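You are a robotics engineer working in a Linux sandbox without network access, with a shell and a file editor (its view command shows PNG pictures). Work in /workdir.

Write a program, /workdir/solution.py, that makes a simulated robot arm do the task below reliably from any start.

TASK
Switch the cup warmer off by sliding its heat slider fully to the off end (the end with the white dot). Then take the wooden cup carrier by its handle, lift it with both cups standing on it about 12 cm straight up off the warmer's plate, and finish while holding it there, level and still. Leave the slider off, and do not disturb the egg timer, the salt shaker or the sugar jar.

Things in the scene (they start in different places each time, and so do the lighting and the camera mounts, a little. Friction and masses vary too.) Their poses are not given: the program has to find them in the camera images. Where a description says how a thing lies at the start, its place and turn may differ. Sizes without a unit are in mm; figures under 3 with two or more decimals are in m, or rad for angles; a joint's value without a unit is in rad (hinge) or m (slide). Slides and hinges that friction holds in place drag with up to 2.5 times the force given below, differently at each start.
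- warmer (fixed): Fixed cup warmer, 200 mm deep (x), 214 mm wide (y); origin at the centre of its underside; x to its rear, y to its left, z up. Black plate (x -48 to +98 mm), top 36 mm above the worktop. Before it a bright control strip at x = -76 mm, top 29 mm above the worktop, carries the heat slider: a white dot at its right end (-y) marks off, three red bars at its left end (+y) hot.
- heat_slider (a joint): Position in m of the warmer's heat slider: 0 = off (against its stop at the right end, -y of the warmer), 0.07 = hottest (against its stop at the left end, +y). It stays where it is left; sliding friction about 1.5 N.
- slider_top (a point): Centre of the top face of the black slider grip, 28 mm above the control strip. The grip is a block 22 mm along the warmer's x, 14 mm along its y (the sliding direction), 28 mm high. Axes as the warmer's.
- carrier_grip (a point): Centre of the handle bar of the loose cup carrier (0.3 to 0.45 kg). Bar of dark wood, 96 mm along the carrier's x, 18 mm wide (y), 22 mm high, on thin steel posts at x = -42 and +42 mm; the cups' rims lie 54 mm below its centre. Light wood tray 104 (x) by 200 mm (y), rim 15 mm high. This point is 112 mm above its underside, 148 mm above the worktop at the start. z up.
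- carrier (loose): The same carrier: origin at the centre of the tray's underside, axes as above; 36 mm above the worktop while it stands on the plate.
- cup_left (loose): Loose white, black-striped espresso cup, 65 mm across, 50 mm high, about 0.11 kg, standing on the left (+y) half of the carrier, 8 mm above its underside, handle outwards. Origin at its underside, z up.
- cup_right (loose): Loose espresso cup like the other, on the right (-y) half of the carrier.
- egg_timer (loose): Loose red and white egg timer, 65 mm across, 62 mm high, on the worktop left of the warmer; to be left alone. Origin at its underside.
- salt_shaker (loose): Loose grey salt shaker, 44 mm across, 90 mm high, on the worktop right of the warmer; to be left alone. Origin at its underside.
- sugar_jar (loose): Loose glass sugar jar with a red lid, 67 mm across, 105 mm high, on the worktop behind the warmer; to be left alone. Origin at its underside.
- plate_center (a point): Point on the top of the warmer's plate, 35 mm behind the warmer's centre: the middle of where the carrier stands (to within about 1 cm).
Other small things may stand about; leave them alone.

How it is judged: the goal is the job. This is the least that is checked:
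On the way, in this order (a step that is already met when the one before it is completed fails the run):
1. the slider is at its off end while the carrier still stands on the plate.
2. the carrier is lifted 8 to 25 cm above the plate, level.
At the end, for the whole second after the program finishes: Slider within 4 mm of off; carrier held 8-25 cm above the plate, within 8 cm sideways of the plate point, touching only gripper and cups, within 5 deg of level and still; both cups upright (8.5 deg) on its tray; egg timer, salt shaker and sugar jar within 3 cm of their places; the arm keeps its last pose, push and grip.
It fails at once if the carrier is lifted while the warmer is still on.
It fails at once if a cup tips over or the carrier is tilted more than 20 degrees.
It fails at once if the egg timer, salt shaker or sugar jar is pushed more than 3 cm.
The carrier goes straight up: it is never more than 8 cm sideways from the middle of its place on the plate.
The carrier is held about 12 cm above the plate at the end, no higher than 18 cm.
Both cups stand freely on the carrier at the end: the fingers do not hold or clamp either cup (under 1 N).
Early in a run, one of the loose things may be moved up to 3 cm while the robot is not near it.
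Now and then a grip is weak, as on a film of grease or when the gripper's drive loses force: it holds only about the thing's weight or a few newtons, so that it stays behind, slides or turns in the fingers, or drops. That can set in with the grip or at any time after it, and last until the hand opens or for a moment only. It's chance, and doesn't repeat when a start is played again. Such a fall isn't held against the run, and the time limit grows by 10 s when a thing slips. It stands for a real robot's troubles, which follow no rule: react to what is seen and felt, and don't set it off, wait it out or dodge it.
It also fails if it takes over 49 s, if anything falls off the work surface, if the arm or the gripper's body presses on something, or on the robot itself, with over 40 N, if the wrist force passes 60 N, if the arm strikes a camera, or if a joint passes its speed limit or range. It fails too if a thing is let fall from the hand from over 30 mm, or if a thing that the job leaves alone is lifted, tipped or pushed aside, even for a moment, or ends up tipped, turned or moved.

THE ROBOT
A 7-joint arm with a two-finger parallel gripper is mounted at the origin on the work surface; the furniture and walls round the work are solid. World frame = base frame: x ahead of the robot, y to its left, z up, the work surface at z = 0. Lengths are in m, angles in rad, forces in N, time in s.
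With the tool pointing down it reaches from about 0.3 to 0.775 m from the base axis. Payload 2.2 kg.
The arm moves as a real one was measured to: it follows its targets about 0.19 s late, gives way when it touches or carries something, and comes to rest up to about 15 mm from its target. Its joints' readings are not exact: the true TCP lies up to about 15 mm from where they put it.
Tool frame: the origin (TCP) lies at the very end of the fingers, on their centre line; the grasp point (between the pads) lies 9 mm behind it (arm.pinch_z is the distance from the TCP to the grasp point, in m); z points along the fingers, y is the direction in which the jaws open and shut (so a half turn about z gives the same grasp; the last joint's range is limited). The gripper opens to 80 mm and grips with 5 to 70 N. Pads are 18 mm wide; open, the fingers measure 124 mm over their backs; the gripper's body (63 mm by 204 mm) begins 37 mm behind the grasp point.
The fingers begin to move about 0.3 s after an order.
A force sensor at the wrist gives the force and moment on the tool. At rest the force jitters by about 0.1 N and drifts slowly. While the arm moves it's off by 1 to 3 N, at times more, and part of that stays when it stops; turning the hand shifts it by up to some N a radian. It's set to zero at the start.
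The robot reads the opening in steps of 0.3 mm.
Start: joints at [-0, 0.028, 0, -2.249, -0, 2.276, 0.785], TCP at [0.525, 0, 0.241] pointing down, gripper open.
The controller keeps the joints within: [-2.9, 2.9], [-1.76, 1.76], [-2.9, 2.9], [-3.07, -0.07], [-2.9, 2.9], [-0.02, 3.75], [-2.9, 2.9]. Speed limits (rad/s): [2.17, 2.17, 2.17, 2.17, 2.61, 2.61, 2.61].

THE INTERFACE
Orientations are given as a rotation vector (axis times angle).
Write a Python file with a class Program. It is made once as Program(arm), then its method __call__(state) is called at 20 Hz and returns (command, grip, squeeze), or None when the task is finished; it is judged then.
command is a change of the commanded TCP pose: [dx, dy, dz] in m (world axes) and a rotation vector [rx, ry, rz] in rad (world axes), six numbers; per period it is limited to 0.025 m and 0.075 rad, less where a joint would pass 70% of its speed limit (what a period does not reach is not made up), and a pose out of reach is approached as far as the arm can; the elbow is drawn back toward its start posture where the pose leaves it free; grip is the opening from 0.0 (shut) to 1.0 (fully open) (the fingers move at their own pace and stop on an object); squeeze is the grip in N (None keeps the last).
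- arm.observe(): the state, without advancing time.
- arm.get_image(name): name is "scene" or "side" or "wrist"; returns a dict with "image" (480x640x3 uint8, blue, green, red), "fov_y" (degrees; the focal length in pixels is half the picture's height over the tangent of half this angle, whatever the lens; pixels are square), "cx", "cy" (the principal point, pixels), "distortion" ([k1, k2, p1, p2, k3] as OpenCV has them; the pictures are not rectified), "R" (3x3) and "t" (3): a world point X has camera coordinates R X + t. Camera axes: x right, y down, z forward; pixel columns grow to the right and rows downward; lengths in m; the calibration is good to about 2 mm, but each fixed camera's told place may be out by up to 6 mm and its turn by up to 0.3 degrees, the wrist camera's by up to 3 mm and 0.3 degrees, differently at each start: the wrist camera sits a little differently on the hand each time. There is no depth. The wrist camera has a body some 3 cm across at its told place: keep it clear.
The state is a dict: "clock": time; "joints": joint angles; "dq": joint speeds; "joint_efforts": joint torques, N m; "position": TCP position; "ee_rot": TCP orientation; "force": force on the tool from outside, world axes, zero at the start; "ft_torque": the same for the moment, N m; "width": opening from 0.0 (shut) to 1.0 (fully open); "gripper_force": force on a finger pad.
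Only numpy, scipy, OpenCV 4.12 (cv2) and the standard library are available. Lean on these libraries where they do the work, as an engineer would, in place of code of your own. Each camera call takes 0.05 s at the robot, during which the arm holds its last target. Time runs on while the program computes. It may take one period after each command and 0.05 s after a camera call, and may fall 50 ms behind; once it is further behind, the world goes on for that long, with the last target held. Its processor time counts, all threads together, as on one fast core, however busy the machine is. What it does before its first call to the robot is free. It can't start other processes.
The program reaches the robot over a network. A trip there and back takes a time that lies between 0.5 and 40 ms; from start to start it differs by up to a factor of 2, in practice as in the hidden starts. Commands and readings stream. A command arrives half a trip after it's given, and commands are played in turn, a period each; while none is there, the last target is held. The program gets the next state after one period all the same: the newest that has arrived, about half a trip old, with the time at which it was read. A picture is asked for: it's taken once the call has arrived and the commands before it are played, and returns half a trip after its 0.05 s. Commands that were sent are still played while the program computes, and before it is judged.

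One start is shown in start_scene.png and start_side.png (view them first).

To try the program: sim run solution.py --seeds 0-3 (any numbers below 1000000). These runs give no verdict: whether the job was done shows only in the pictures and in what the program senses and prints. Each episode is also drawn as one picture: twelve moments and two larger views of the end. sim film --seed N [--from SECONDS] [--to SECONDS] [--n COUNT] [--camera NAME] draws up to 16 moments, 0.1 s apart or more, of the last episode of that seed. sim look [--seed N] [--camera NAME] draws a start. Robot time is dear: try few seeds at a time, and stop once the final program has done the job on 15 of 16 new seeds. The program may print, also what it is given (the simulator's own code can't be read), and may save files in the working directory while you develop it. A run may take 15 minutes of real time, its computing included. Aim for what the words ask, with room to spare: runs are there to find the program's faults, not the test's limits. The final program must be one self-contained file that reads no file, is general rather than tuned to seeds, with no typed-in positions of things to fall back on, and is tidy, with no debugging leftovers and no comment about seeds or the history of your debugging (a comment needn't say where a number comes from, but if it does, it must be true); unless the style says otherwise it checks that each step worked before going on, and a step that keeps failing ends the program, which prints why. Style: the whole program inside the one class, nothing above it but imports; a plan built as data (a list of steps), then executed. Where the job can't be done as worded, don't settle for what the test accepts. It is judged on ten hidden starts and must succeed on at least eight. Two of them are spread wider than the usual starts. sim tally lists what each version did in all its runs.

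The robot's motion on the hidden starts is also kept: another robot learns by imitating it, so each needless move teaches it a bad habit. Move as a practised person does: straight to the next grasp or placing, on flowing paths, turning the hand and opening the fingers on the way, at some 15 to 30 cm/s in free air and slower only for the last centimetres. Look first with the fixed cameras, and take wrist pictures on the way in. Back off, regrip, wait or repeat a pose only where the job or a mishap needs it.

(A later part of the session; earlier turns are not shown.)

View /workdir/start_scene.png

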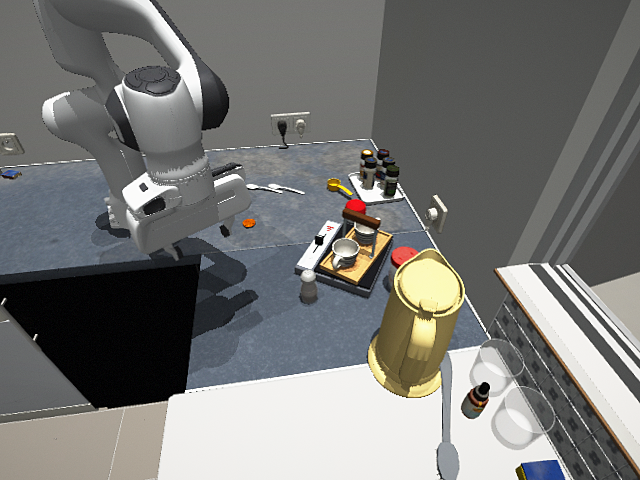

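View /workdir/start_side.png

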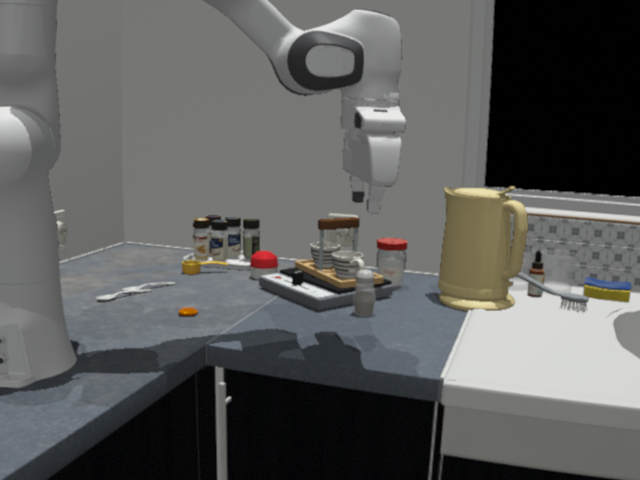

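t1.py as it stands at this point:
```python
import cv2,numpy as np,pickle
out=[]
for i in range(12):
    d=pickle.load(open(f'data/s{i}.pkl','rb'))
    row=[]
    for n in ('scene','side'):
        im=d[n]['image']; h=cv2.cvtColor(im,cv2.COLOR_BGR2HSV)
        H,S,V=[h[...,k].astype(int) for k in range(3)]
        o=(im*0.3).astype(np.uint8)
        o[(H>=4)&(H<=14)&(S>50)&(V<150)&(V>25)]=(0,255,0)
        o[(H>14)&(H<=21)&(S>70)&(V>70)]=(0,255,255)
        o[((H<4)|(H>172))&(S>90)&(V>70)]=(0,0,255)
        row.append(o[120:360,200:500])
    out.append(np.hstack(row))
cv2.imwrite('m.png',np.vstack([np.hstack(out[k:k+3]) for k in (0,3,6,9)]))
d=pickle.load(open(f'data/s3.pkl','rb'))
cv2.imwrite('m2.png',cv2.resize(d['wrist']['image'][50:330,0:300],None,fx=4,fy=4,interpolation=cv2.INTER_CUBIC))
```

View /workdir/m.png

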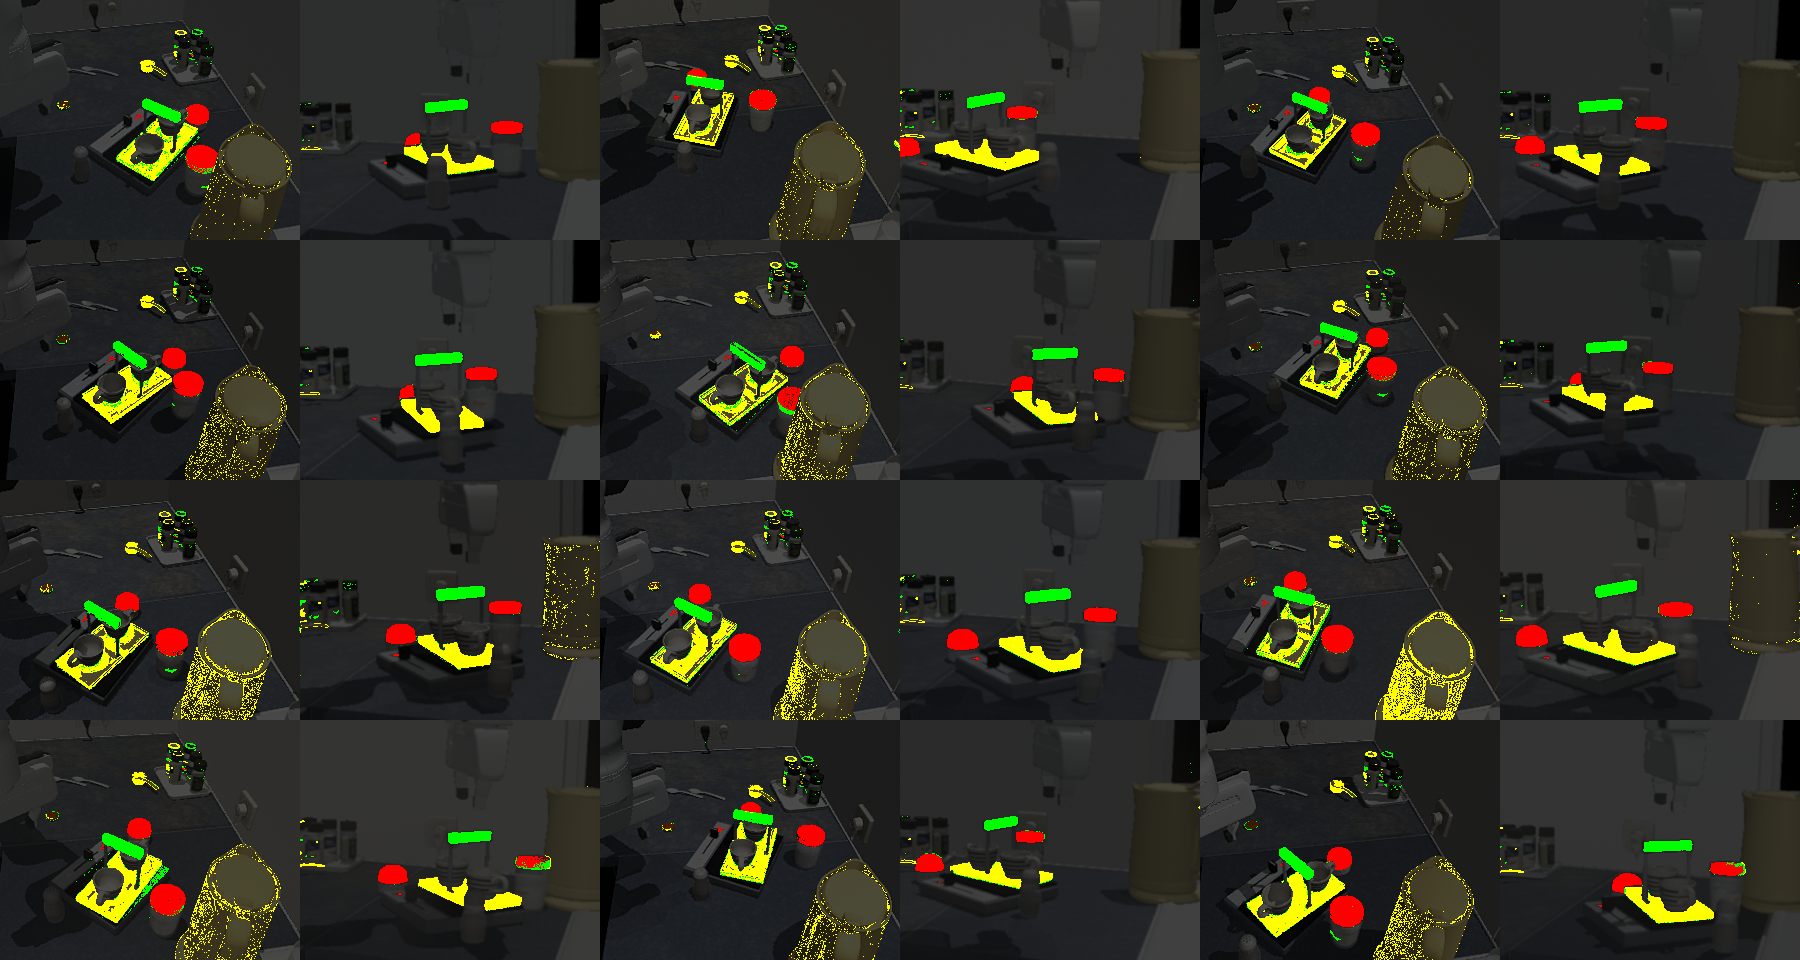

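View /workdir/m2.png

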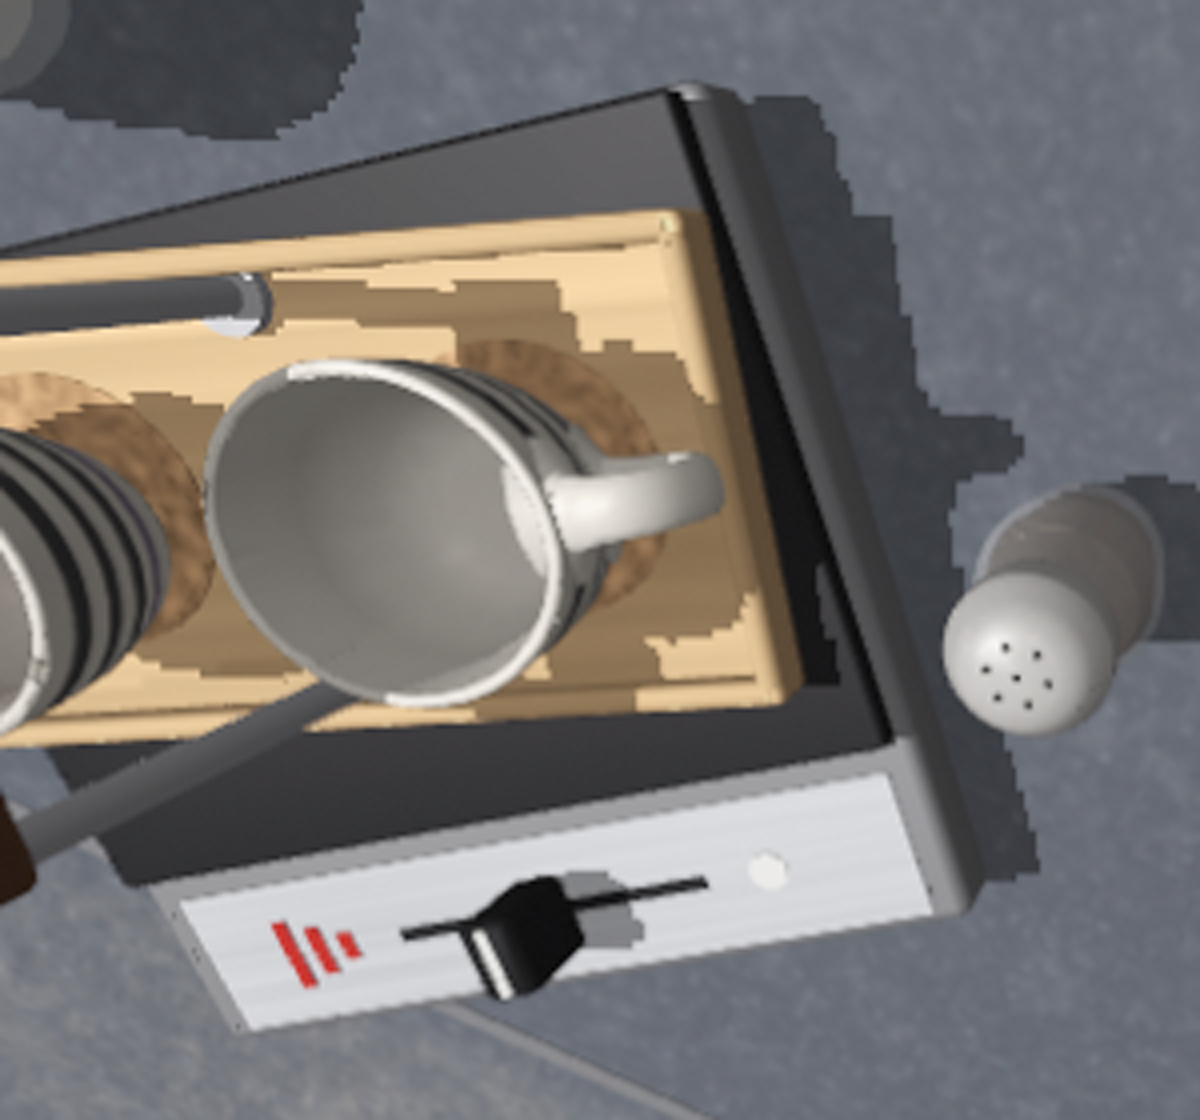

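```bash
cd /workdir; cat > t2.py <<'E'
import cv2,numpy as np,pickle
def proj(c,P):
    f=240/np.tan(np.radians(c['fov_y'])/2)
    X=P@np.array(c['R']).T+c['t']; u=X[...,:2]/X[...,2:]; r=(u**2).sum(-1,keepdims=True)
    return u*(1+c['distortion'][0]*r)*f+[c['cx'],c['cy']]
def back(c,uv,z):
    f=240/np.tan(np.radians(c['fov_y'])/2); R=np.array(c['R']);o=-R.T@c['t']
    d=np.c_[(np.array(uv)-[c['cx'],c['cy']])/f,np.ones(len(uv))]@R
    return o+d*((z-o[2])/d[:,2:])
if __name__=='__main__':
  c=pickle.load(open('data/s3.pkl','rb'))['wrist']
  uv=np.array([(180,903),(888,772),(932,912),(248,1030)])/4-.375+[0,50]
  P=back(c,uv,.029); print(P, np.linalg.norm(P-np.roll(P,1,0),axis=1))
  o=P.mean(0); ey=P[0]+P[3]-P[1]-P[2]; ey/=np.linalg.norm(ey); ex=np.cross(ey,[0,0,1])
  a,b=np.meshgrid(np.arange(-120,120,1/6),np.arange(-40,40,1/6))
  W=o-a[...,None]*ey*1e-3-b[...,None]*ex*1e-3
  m=proj(c,W).astype(np.float32)
  im=cv2.remap(c['image'],m,None,cv2.INTER_CUBIC)
  for k in range(0,1440,60): cv2.line(im,(k,0),(k,20),(0,255,0)); cv2.putText(im,str(120-k//6),(k,35),0,.4,(0,255,0))
  for k in range(0,480,60): cv2.line(im,(0,k),(20,k),(0,255,0))
  cv2.imwrite('m.png',im)
E
python3 t2.py
```

View /workdir/m.png

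```text
[[0.44774651 0.29016632 0.029     ]
 [0.48363763 0.10465163 0.029     ]
 [0.4447848  0.09751095 0.029     ]
 [0.40972184 0.28346493 0.029     ]] [0.03861068 0.18895468 0.03950356 0.18923079]
```

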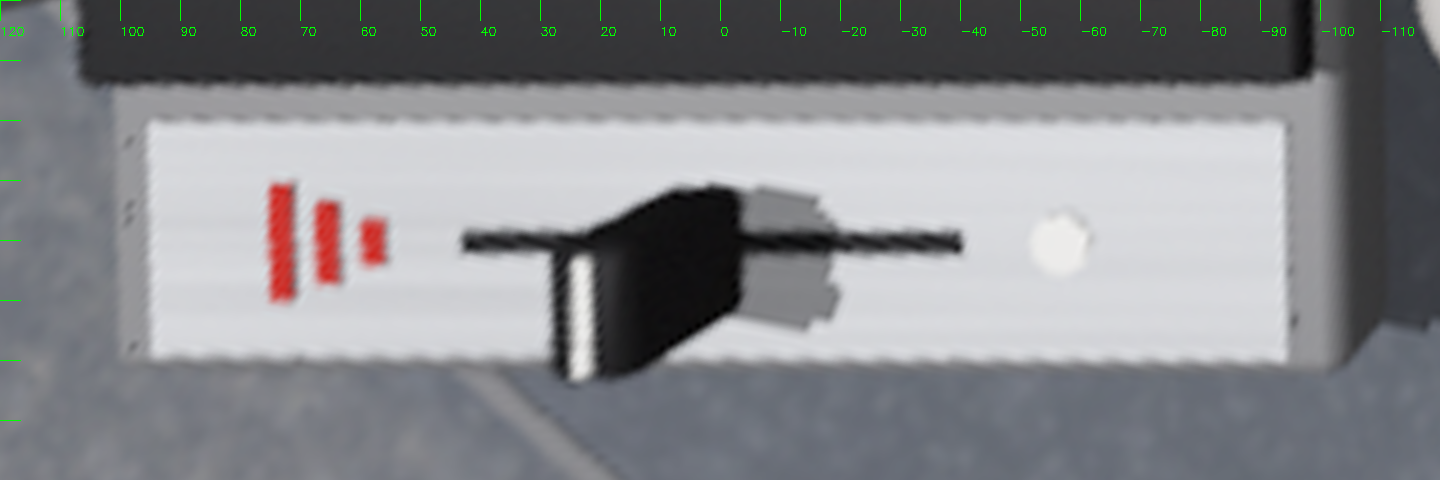

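```bash
cd /workdir; cat > vis.py <<'E'
import itertools
import cv2
import numpy as np
from scipy.optimize import least_squares
from scipy.spatial.transform import Rotation


class Vision:
    BAR_SIZE = np.array([0.096, 0.018, 0.022])
    BAR_HEIGHT = 0.148
    PLATE_X = 0.035
    STRIP_X, STRIP_Z = -0.076, 0.029
    STRIP_SIZE = (0.040, 0.190)
    SLOT_SIZE = (0.003, 0.084)
    RED_BARS = ((0.058, 0.008), (0.066, 0.014), (0.074, 0.020))
    SLIDER_SIZE = np.array([0.022, 0.014, 0.028])
    SLIDER_OFF, SLIDER_TRAVEL = -0.035, 0.070

    def view(self, shot):
        R, t = np.asarray(shot["R"], float), np.asarray(shot["t"], float)
        f = shot["image"].shape[0] / 2 / np.tan(np.radians(shot["fov_y"]) / 2)
        K = np.array([[f, 0, shot["cx"]], [0, f, shot["cy"]], [0, 0, 1]])
        return {"image": shot["image"], "R": R, "t": t, "eye": -R.T @ t, "K": K,
                "distortion": np.asarray(shot["distortion"], float)}

    @staticmethod
    def project(view, points):
        X = points @ view["R"].T + view["t"]
        depth = np.maximum(X[..., 2], 0.01)
        x, y = X[..., 0] / depth, X[..., 1] / depth
        k1, k2, p1, p2, k3 = view["distortion"]
        r2 = np.minimum(x * x + y * y, 1.6)
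        radial = 1 + r2 * (k1 + r2 * (k2 + r2 * k3))
        u = x * radial + 2 * p1 * x * y + p2 * (r2 + 2 * x * x)
        v = y * radial + 2 * p2 * x * y + p1 * (r2 + 2 * y * y)
        return np.stack([u, v], -1) * view["K"][0, 0] + view["K"][:2, 2]

    @staticmethod
    def turn(pose):
        return Rotation.from_euler("ZYX", pose[3:]).as_matrix()

    def place(self, pose, points):
        return np.asarray(points) @ self.turn(pose).T + pose[:3]

    def local(self, pose, points):
        return (np.asarray(points) - pose[:3]) @ self.turn(pose)

    @staticmethod
    def sample(view, pixels, shade):
        """Shade of the picture at an (n, m, 2) array of pixels; NaN outside it."""
        bgr = cv2.remap(view["image"], pixels.astype(np.float32), None, cv2.INTER_LINEAR)
        height, width = view["image"].shape[:2]
        inside = ((pixels >= 0) & (pixels <= (width - 1, height - 1))).all(-1)
        return np.where(inside, shade(*cv2.split(bgr.astype(np.float32))), np.nan)

    @staticmethod
    def bright(b, g, r):
        return np.log(g + 20)

    @staticmethod
    def dark(b, g, r):
        return -np.log(g + 20)

    @staticmethod
    def brown(b, g, r):
        warm = np.clip(4 * (r - b) / (r + 10), 0, 1)
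        hue = (g - b) / np.maximum(r - b, 1)
        return warm * np.clip((hue - 0.08) / 0.12, 0, 1) * np.clip((0.58 - hue) / 0.12, 0, 1) * np.clip((190 - r) / 40, 0, 1)

    @staticmethod
    def outline(centre, size, counts, sign):
        """Points round a flat rectangle and their normals, outward for sign 1."""
        points, normals = [], []
        for axis, side in itertools.product((0, 1), (-1, 1)):
            normal, along = np.eye(3)[axis] * side, np.eye(3)[1 - axis]
            for k in range(counts[axis]):
                share = (k + 0.5) / counts[axis] - 0.5
                points.append(centre + normal * size[axis] / 2 + along * size[1 - axis] * share)
                normals.append(normal * sign)
        return np.hstack([points, normals])

    def strip_edges(self, view, pose):
        centre = np.array([self.STRIP_X, 0, self.STRIP_Z])
        parts = [self.outline(centre, self.STRIP_SIZE, (18, 7), 1),
                 self.outline(centre, self.SLOT_SIZE, (8, 1), -1)]
        parts += [self.outline(centre + (0, y, 0), (length, 0.004), (1, round(length / 0.005)), -1)
                  for y, length in self.RED_BARS]
        return np.vstack(parts)

    def box_edges(self, view, pose, size, radius):
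        eye = self.local(pose, view["eye"])
        corners = np.array(list(itertools.product((-1, 1), repeat=3))) * (size / 2 - radius)
        flat = self.project(view, self.place(pose, corners)).astype(np.float32)
        hull = corners[cv2.convexHull(flat, returnPoints=False).ravel()]
        edges = []
        for a, b in zip(hull, np.roll(hull, 1, 0)):
            normal = np.cross(b - a, a - eye)
            normal *= np.sign(normal @ a) / np.linalg.norm(normal)
            count = int(np.clip(np.linalg.norm(b - a) / 0.003, 3, 14))
            edges += [np.r_[a + (b - a) * (k + 0.5) / count + radius * normal, normal] for k in range(count)]
        return np.array(edges)

    def bar_edges(self, view, pose):
        return self.box_edges(view, pose, self.BAR_SIZE, 0.003)

    def slider_edges(self, view, pose):
        return self.box_edges(view, pose, self.SLIDER_SIZE, 0.003)

    def search(self, views, model, shade, pose, shifts, yaws=(0.0,), gap=0.003, cap=0.5):
        best = (-np.inf, pose)
        for yaw in yaws:
            turned = pose + (0, 0, 0, yaw, 0, 0)
            score = np.zeros(len(shifts))
            for view in views:
                edges = model(view, turned)
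                inner, outer = (
                    self.sample(view, self.project(view, self.place(turned, edges[:, :3] + s * edges[:, 3:])
                                                   + shifts[:, None]), shade) for s in (-gap, gap))
                score += np.nan_to_num(np.clip((inner - outer) / cap, -1, 1)).mean(1) / len(views)
            k = score.argmax()
            if score[k] > best[0]:
                best = (score[k], turned + np.r_[shifts[k], 0, 0, 0])
        return best

    @staticmethod
    def grid(*axes):
        return np.array(list(itertools.product(*axes)), float)

    def refine(self, views, model, shade, pose, spread, reaches):
        prior, spread = pose, np.asarray(spread)
        for reach in reaches:
            matches, total = [], 0
            for view in views:
                edges = model(view, pose)
                points, normals = edges[:, :3], edges[:, 3:]
                base, out, along = (self.project(view, self.place(pose, points + 0.001 * d))
                                    for d in (0, normals, self.tangents(view, pose, edges, model)))
                across = (along - base)[:, ::-1] * (1, -1)
                across /= np.linalg.norm(across, axis=1, keepdims=True)
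                across *= np.sign(((out - base) * across).sum(1, keepdims=True))
                steps = np.arange(-reach - 1, reach + 1.01, 0.5)
                profile = self.sample(view, base[:, None] + across[:, None] * steps[:, None], shade)
                drop = np.nan_to_num(profile[:, :-4] - profile[:, 4:])
                steps = steps[2:-2]
                peak = (np.minimum(drop, 0.6) * (1 - 0.5 * (steps / reach) ** 2)).argmax(1)
                weight = np.maximum(drop, 0) ** 2 * (np.abs(steps - steps[peak, None]) <= 2) + 1e-9
                offset = weight @ steps / weight.sum(1)
                good = drop[np.arange(len(drop)), peak] > 0.12
                matches.append((view, points[good], (base + across * offset[:, None])[good], across[good]))
                total += len(points)

            def misses(p):
                return np.concatenate([((self.project(v, self.place(p, pts)) - seen) * n).sum(1)
                                       for v, pts, seen, n in matches])

            def residuals(z):
                miss = misses(prior + z * spread)
                return np.r_[miss / (1 + (miss / (0.35 * reach)) ** 2) ** 0.4, z]

            pose = prior + spread * least_squares(residuals, (pose - prior) / spread, method="lm", xtol=1e-3, ftol=1e-3).x
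        return (np.abs(misses(pose)) < 1.5).sum() / total, pose

    def tangents(self, view, pose, edges, model):
        return edges[:, 6:]
E
python3 - <<'E'
import re
s=open('/workdir/vis.py').read()
s=s.replace("points, normals = [], []\n        for axis","edges = []\n        for axis")
s=s.replace("""                points.append(centre + normal * size[axis] / 2 + along * size[1 - axis] * share)
                normals.append(normal * sign)
        return np.hstack([points, normals])""","""                point = centre + normal * size[axis] / 2 + along * size[1 - axis] * share
                edges.append((point, normal * sign, along))
        return np.array(edges)""")
s=s.replace("edges += [np.r_[a + (b - a) * (k + 0.5) / count + radius * normal, normal] for k in range(count)]","edges += [(a + (b - a) * (k + 0.5) / count + radius * normal, normal, (b - a) / np.linalg.norm(b - a)) for k in range(count)]")
s=s.replace("edges[:, :3] + s * edges[:, 3:]","edges[:, 0] + s * edges[:, 1]")
s=s.replace("""                edges = model(view, pose)
                points, normals = edges[:, :3], edges[:, 3:]""","""                points, normals, tangents = model(view, pose).swapaxes(0, 1)""")
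s=s.replace("self.tangents(view, pose, edges, model)","tangents")
s=s[:s.index("    def tangents")]
s+='''    def find_bar(self, views):
        scene = views[0]
        mask = (self.brown(*cv2.split(scene["image"].astype(np.float32))) > 0.5).astype(np.uint8)
        mask = cv2.morphologyEx(mask, cv2.MORPH_OPEN, np.ones((4, 4), np.uint8))
        _, _, stats, centres = cv2.connectedComponentsWithStats(mask)
        largest = np.argsort(-stats[1:, cv2.CC_STAT_AREA])[:4] + 1
        span = np.linspace(-0.018, 0.018, 7)
        best = (0.0, None)
        for centre in centres[largest]:
            ray = np.r_[cv2.undistortPoints(centre[None, None], scene["K"], scene["distortion"]).ravel(), 1] @ scene["R"]
            point = scene["eye"] + ray * (self.BAR_HEIGHT - scene["eye"][2]) / ray[2]
            guess = np.r_[point, np.arctan2(point[1], point[0]), 0, 0]
            found = self.search(views, self.bar_edges, self.brown, guess, self.grid(span, span, [0]),
                                np.radians(np.arange(-80, 81, 10)), gap=0.007, cap=1)
            best = max(best, found, key=lambda item: item[0])
        print('bar search',best[0], len(largest),end=' ')
        return self.refine(views, self.bar_edges, self.brown, best[1], (0.02, 0.02, 0.002, 0.3, 0.005, 0.005), (6, 4, 3))

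    def find_warmer(self, views, bar):
        guess = np.r_[self.place(bar, (-self.PLATE_X, 0, 0))[:2], 0, bar[3], 0, 0]
        span = np.linspace(-0.048, 0.048, 25)
        sc, pose = self.search(views[:1], self.strip_edges, self.bright, guess, self.grid(span, span, [0]),
                              np.radians(np.arange(-24, 25, 3)), gap=0.004)
        print('warmer search',round(sc,2),end=' ')
        return self.refine(views[:1], self.strip_edges, self.bright, pose, (0.01, 0.01, 0.0005, 0.1, 0.002, 0.002), (3, 2))

    def slider_pose(self, warmer, heat):
        centre = (self.STRIP_X, self.SLIDER_OFF + heat, self.STRIP_Z + self.SLIDER_SIZE[2] / 2)
        return np.r_[self.place(warmer, centre), warmer[3:]]

    def find_slider(self, views, warmer):
        heats = np.arange(-0.005, self.SLIDER_TRAVEL + 0.005, 0.0005)
        middle = self.slider_pose(warmer, self.SLIDER_TRAVEL / 2)
        shifts = np.outer(heats - self.SLIDER_TRAVEL / 2, self.turn(warmer)[:, 1])
        score, pose = self.search(views, self.slider_edges, self.dark, middle, shifts, gap=0.002, cap=2.0)
        return score, self.local(warmer, pose[:3])[1] - self.SLIDER_OFF
'''
open('/workdir/vis.py','w').write(s)
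E
cat > t3.py <<'E'
import pickle,time,numpy as np,cv2
from vis import Vision
np.set_printoptions(precision=4,suppress=True,linewidth=200)
V=Vision()
def draw(v,items,k=4,size=(120,90)):
    c=V.project(v,items[0][1][:3]+[0,0,0.04]).astype(int); im=cv2.resize(v['image'],None,fx=k,fy=k,interpolation=cv2.INTER_CUBIC)
    for m,p in items:
        for q in V.project(v,V.place(p,m(v,p)[:,0])): cv2.circle(im,tuple(((q+.5)*k-.5).astype(int).tolist()),1,(0,255,0),-1)
    return cv2.getRectSubPix(im,(size[0]*k,size[1]*k),tuple((c*k).astype(float)))
if __name__=='__main__':
  out=[];ow=[]
  for i in range(12):
    d=pickle.load(open(f'data/s{i}.pkl','rb')); vs=[V.view(d[n]) for n in ('scene','side')]; w=V.view(d['wrist'])
    t=time.time(); q,bar=V.find_bar(vs); t1=time.time(); q2,wm=V.find_warmer(vs,bar); t2=time.time(); q3,h=V.find_slider(vs[:1],wm)
    print('\n',i,round(q,2),bar[:4],round(q2,2),wm[:4],round(q3,2),round(h,4),'rel',V.local(wm,bar[:3]),round(bar[3]-wm[3],2),round(t1-t,3),round(t2-t1,3))
    t=time.time();sp=np.linspace(-.024,.024,17)
    s,p=V.search([w],V.strip_edges,V.bright,wm,V.grid(sp,sp,[0]),gap=.003); t1=time.time()
    q,p=V.refine([w],V.strip_edges,V.bright,p,(.02,.02,.02,.1,.01,.01),(8,5,3,2)); t2=time.time();q3,h2=V.find_slider([w],p)
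    print('   wrist',round(s,2),round(q,2),p-wm,round(q3,2),round(h2,4),round(t1-t,3),round(t2-t1,3))
    out.append(draw(vs[0],[(V.strip_edges,wm),(V.bar_edges,bar),(V.slider_edges,V.slider_pose(wm,h))]))
    ow.append(draw(w,[(V.slider_edges,V.slider_pose(p,h2)),(V.strip_edges,p)],2,(240,200)))
  cv2.imwrite('m.png',np.vstack([np.hstack(out[k:k+4]) for k in (0,4,8)]))
  cv2.imwrite('m2.png',np.vstack([np.hstack(ow[k:k+4]) for k in (0,4,8)]))
E
OMP_NUM_THREADS=1 python3 t3.py
```

View /workdir/m.png

View /workdir/m2.png

```text
bar search 0.952124685049057 4 warmer search 0.54 
 0 0.82 [0.565  0.3148 0.1447 0.2241] 0.88 [0.5302 0.2998 0.     0.1733] 0.36 0.06 rel [0.0368 0.0088 0.1446] 0.05 0.805 0.804
   wrist 0.53 0.7 [ 0.012  -0.0224  0.0001 -0.0156 -0.0002 -0.0028] 0.65 0.0595 0.017 0.052
bar search 0.9977079629898071 3 warmer search 0.57 
 1 1.0 [0.4517 0.2971 0.1462 0.6459] 0.79 [0.4258 0.2806 0.     0.6301] 0.55 0.036 rel [ 0.0305 -0.0019  0.1461] 0.02 0.589 0.389
   wrist 0.59 0.89 [ 0.0008 -0.0127 -0.0012 -0.0038  0.0002 -0.0023] 0.66 0.0395 0.009 0.043
bar search 0.9736219644546509 3 warmer search 0.6 
 2 0.92 [0.4755 0.2662 0.1434 0.3146] 0.87 [0.4531 0.2517 0.     0.4381] 0.5 0.031 rel [0.0264 0.0036 0.1434] -0.12 0.582 0.446
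   wrist 0.75 0.93 [ 0.0023 -0.0124 -0.0008 -0.0026 -0.0007  0.0007] 0.6 0.034 0.013 0.054
bar search 0.9996253848075867 4 warmer search 0.69 
 3 0.9 [0.5518 0.2352 0.1514 0.0402] 0.89 [0.5159 0.2282 0.0001 0.2015] 0.44 0.0345 rel [ 0.0366 -0.0003  0.1514] -0.16 0.799 0.476
   wrist 0.66 0.96 [ 0.0039 -0.0189 -0.0021 -0.0148 -0.0004 -0.0016] 0.66 0.0365 0.015 0.066
bar search 0.9836099445819855 4 warmer search 0.66 
 4 0.91 [0.5946 0.2745 0.1482 0.0828] 0.9 [0.557  0.2656 0.     0.1932] 0.37 0.0475 rel [0.0386 0.0016 0.1482] -0.11 0.765 0.475
   wrist 0.68 0.89 [ 0.0123 -0.012  -0.0035 -0.0008  0.0002 -0.0031] 0.77 0.0465 0.015 0.057
bar search 0.9971565902233124 3 warmer search 0.61 
 5 0.92 [0.4939 0.3302 0.1483 0.3359] 0.9 [0.4657 0.3161 0.     0.2684] 0.46 0.0575 rel [0.031  0.0062 0.1482] 0.07 0.659 0.474
   wrist 0.57 0.84 [ 0.0048 -0.0154 -0.0044 -0.0084  0.0001 -0.0036] 0.63 0.058 0.015 0.061
bar search 0.9837368726730347 2 warmer search 0.57 
 6 0.82 [0.5708 0.1912 0.153  0.1224] 0.89 [0.542  0.1835 0.     0.3017] 0.51 0.0675 rel [ 0.0298 -0.0012  0.1529] -0.18 0.496 0.476
   wrist 0.77 0.96 [ 0.0068 -0.0118 -0.0007 -0.0133 -0.0007  0.0007] 0.75 0.0665 0.015 0.067
bar search 0.9933252036571503 4 warmer search 0.57 
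 7 1.0 [0.5419 0.1778 0.1506 0.2933] 0.88 [0.5019 0.1621 0.     0.3515] 0.43 0.038 rel [0.0429 0.001  0.1505] -0.06 0.822 0.348
   wrist 0.79 0.95 [ 0.0059 -0.0155  0.0045 -0.0185 -0.0012  0.0006] 0.74 0.0375 0.01 0.048
bar search 0.9845382571220398 4 warmer search 0.65 
 8 1.0 [0.5145 0.2013 0.1451 0.5291] 0.89 [0.4839 0.1801 0.     0.5462] 0.41 0.055 rel [0.0372 0.0022 0.145 ] -0.02 0.527 0.349
   wrist 0.74 0.93 [-0.0007 -0.0132  0.0015 -0.0069  0.0001 -0.0006] 0.72 0.0565 0.01 0.04
bar search 0.9490544199943542 4 warmer search 0.48 
 9 0.78 [0.5875 0.2194 0.1503 0.3203] 0.67 [0.556  0.2002 0.     0.2182] 0.38 0.0595 rel [0.0349 0.0119 0.1503] 0.1 0.52 0.338
   wrist 0.8 0.93 [ 0.0011 -0.003   0.0009  0.0068  0.     -0.0004] 0.67 0.0455 0.01 0.043
bar search 0.9884683787822723 4 warmer search 0.56 
 10 1.0 [0.4952 0.3402 0.1482 0.7069] 0.65 [0.4636 0.319  0.     0.5392] 0.48 0.0665 rel [0.038  0.002  0.1482] 0.17 0.521 0.369
   wrist 0.49 0.88 [ 0.0139 -0.0228 -0.0028  0.0015  0.0008 -0.0065] 0.6 0.069 0.013 0.047
bar search 0.7997904717922211 4 warmer search 0.53 
 11 0.78 [0.57   0.1591 0.1525 0.0422] 0.71 [ 0.5388  0.1393 -0.      0.1743] 0.26 0.075 rel [0.0342 0.014  0.1525] -0.13 0.531 0.366
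   wrist 0.74 0.97 [ 0.0085 -0.0033  0.0015 -0.0179  0.0028 -0.0022] 0.61 0.0655 0.01 0.042
```

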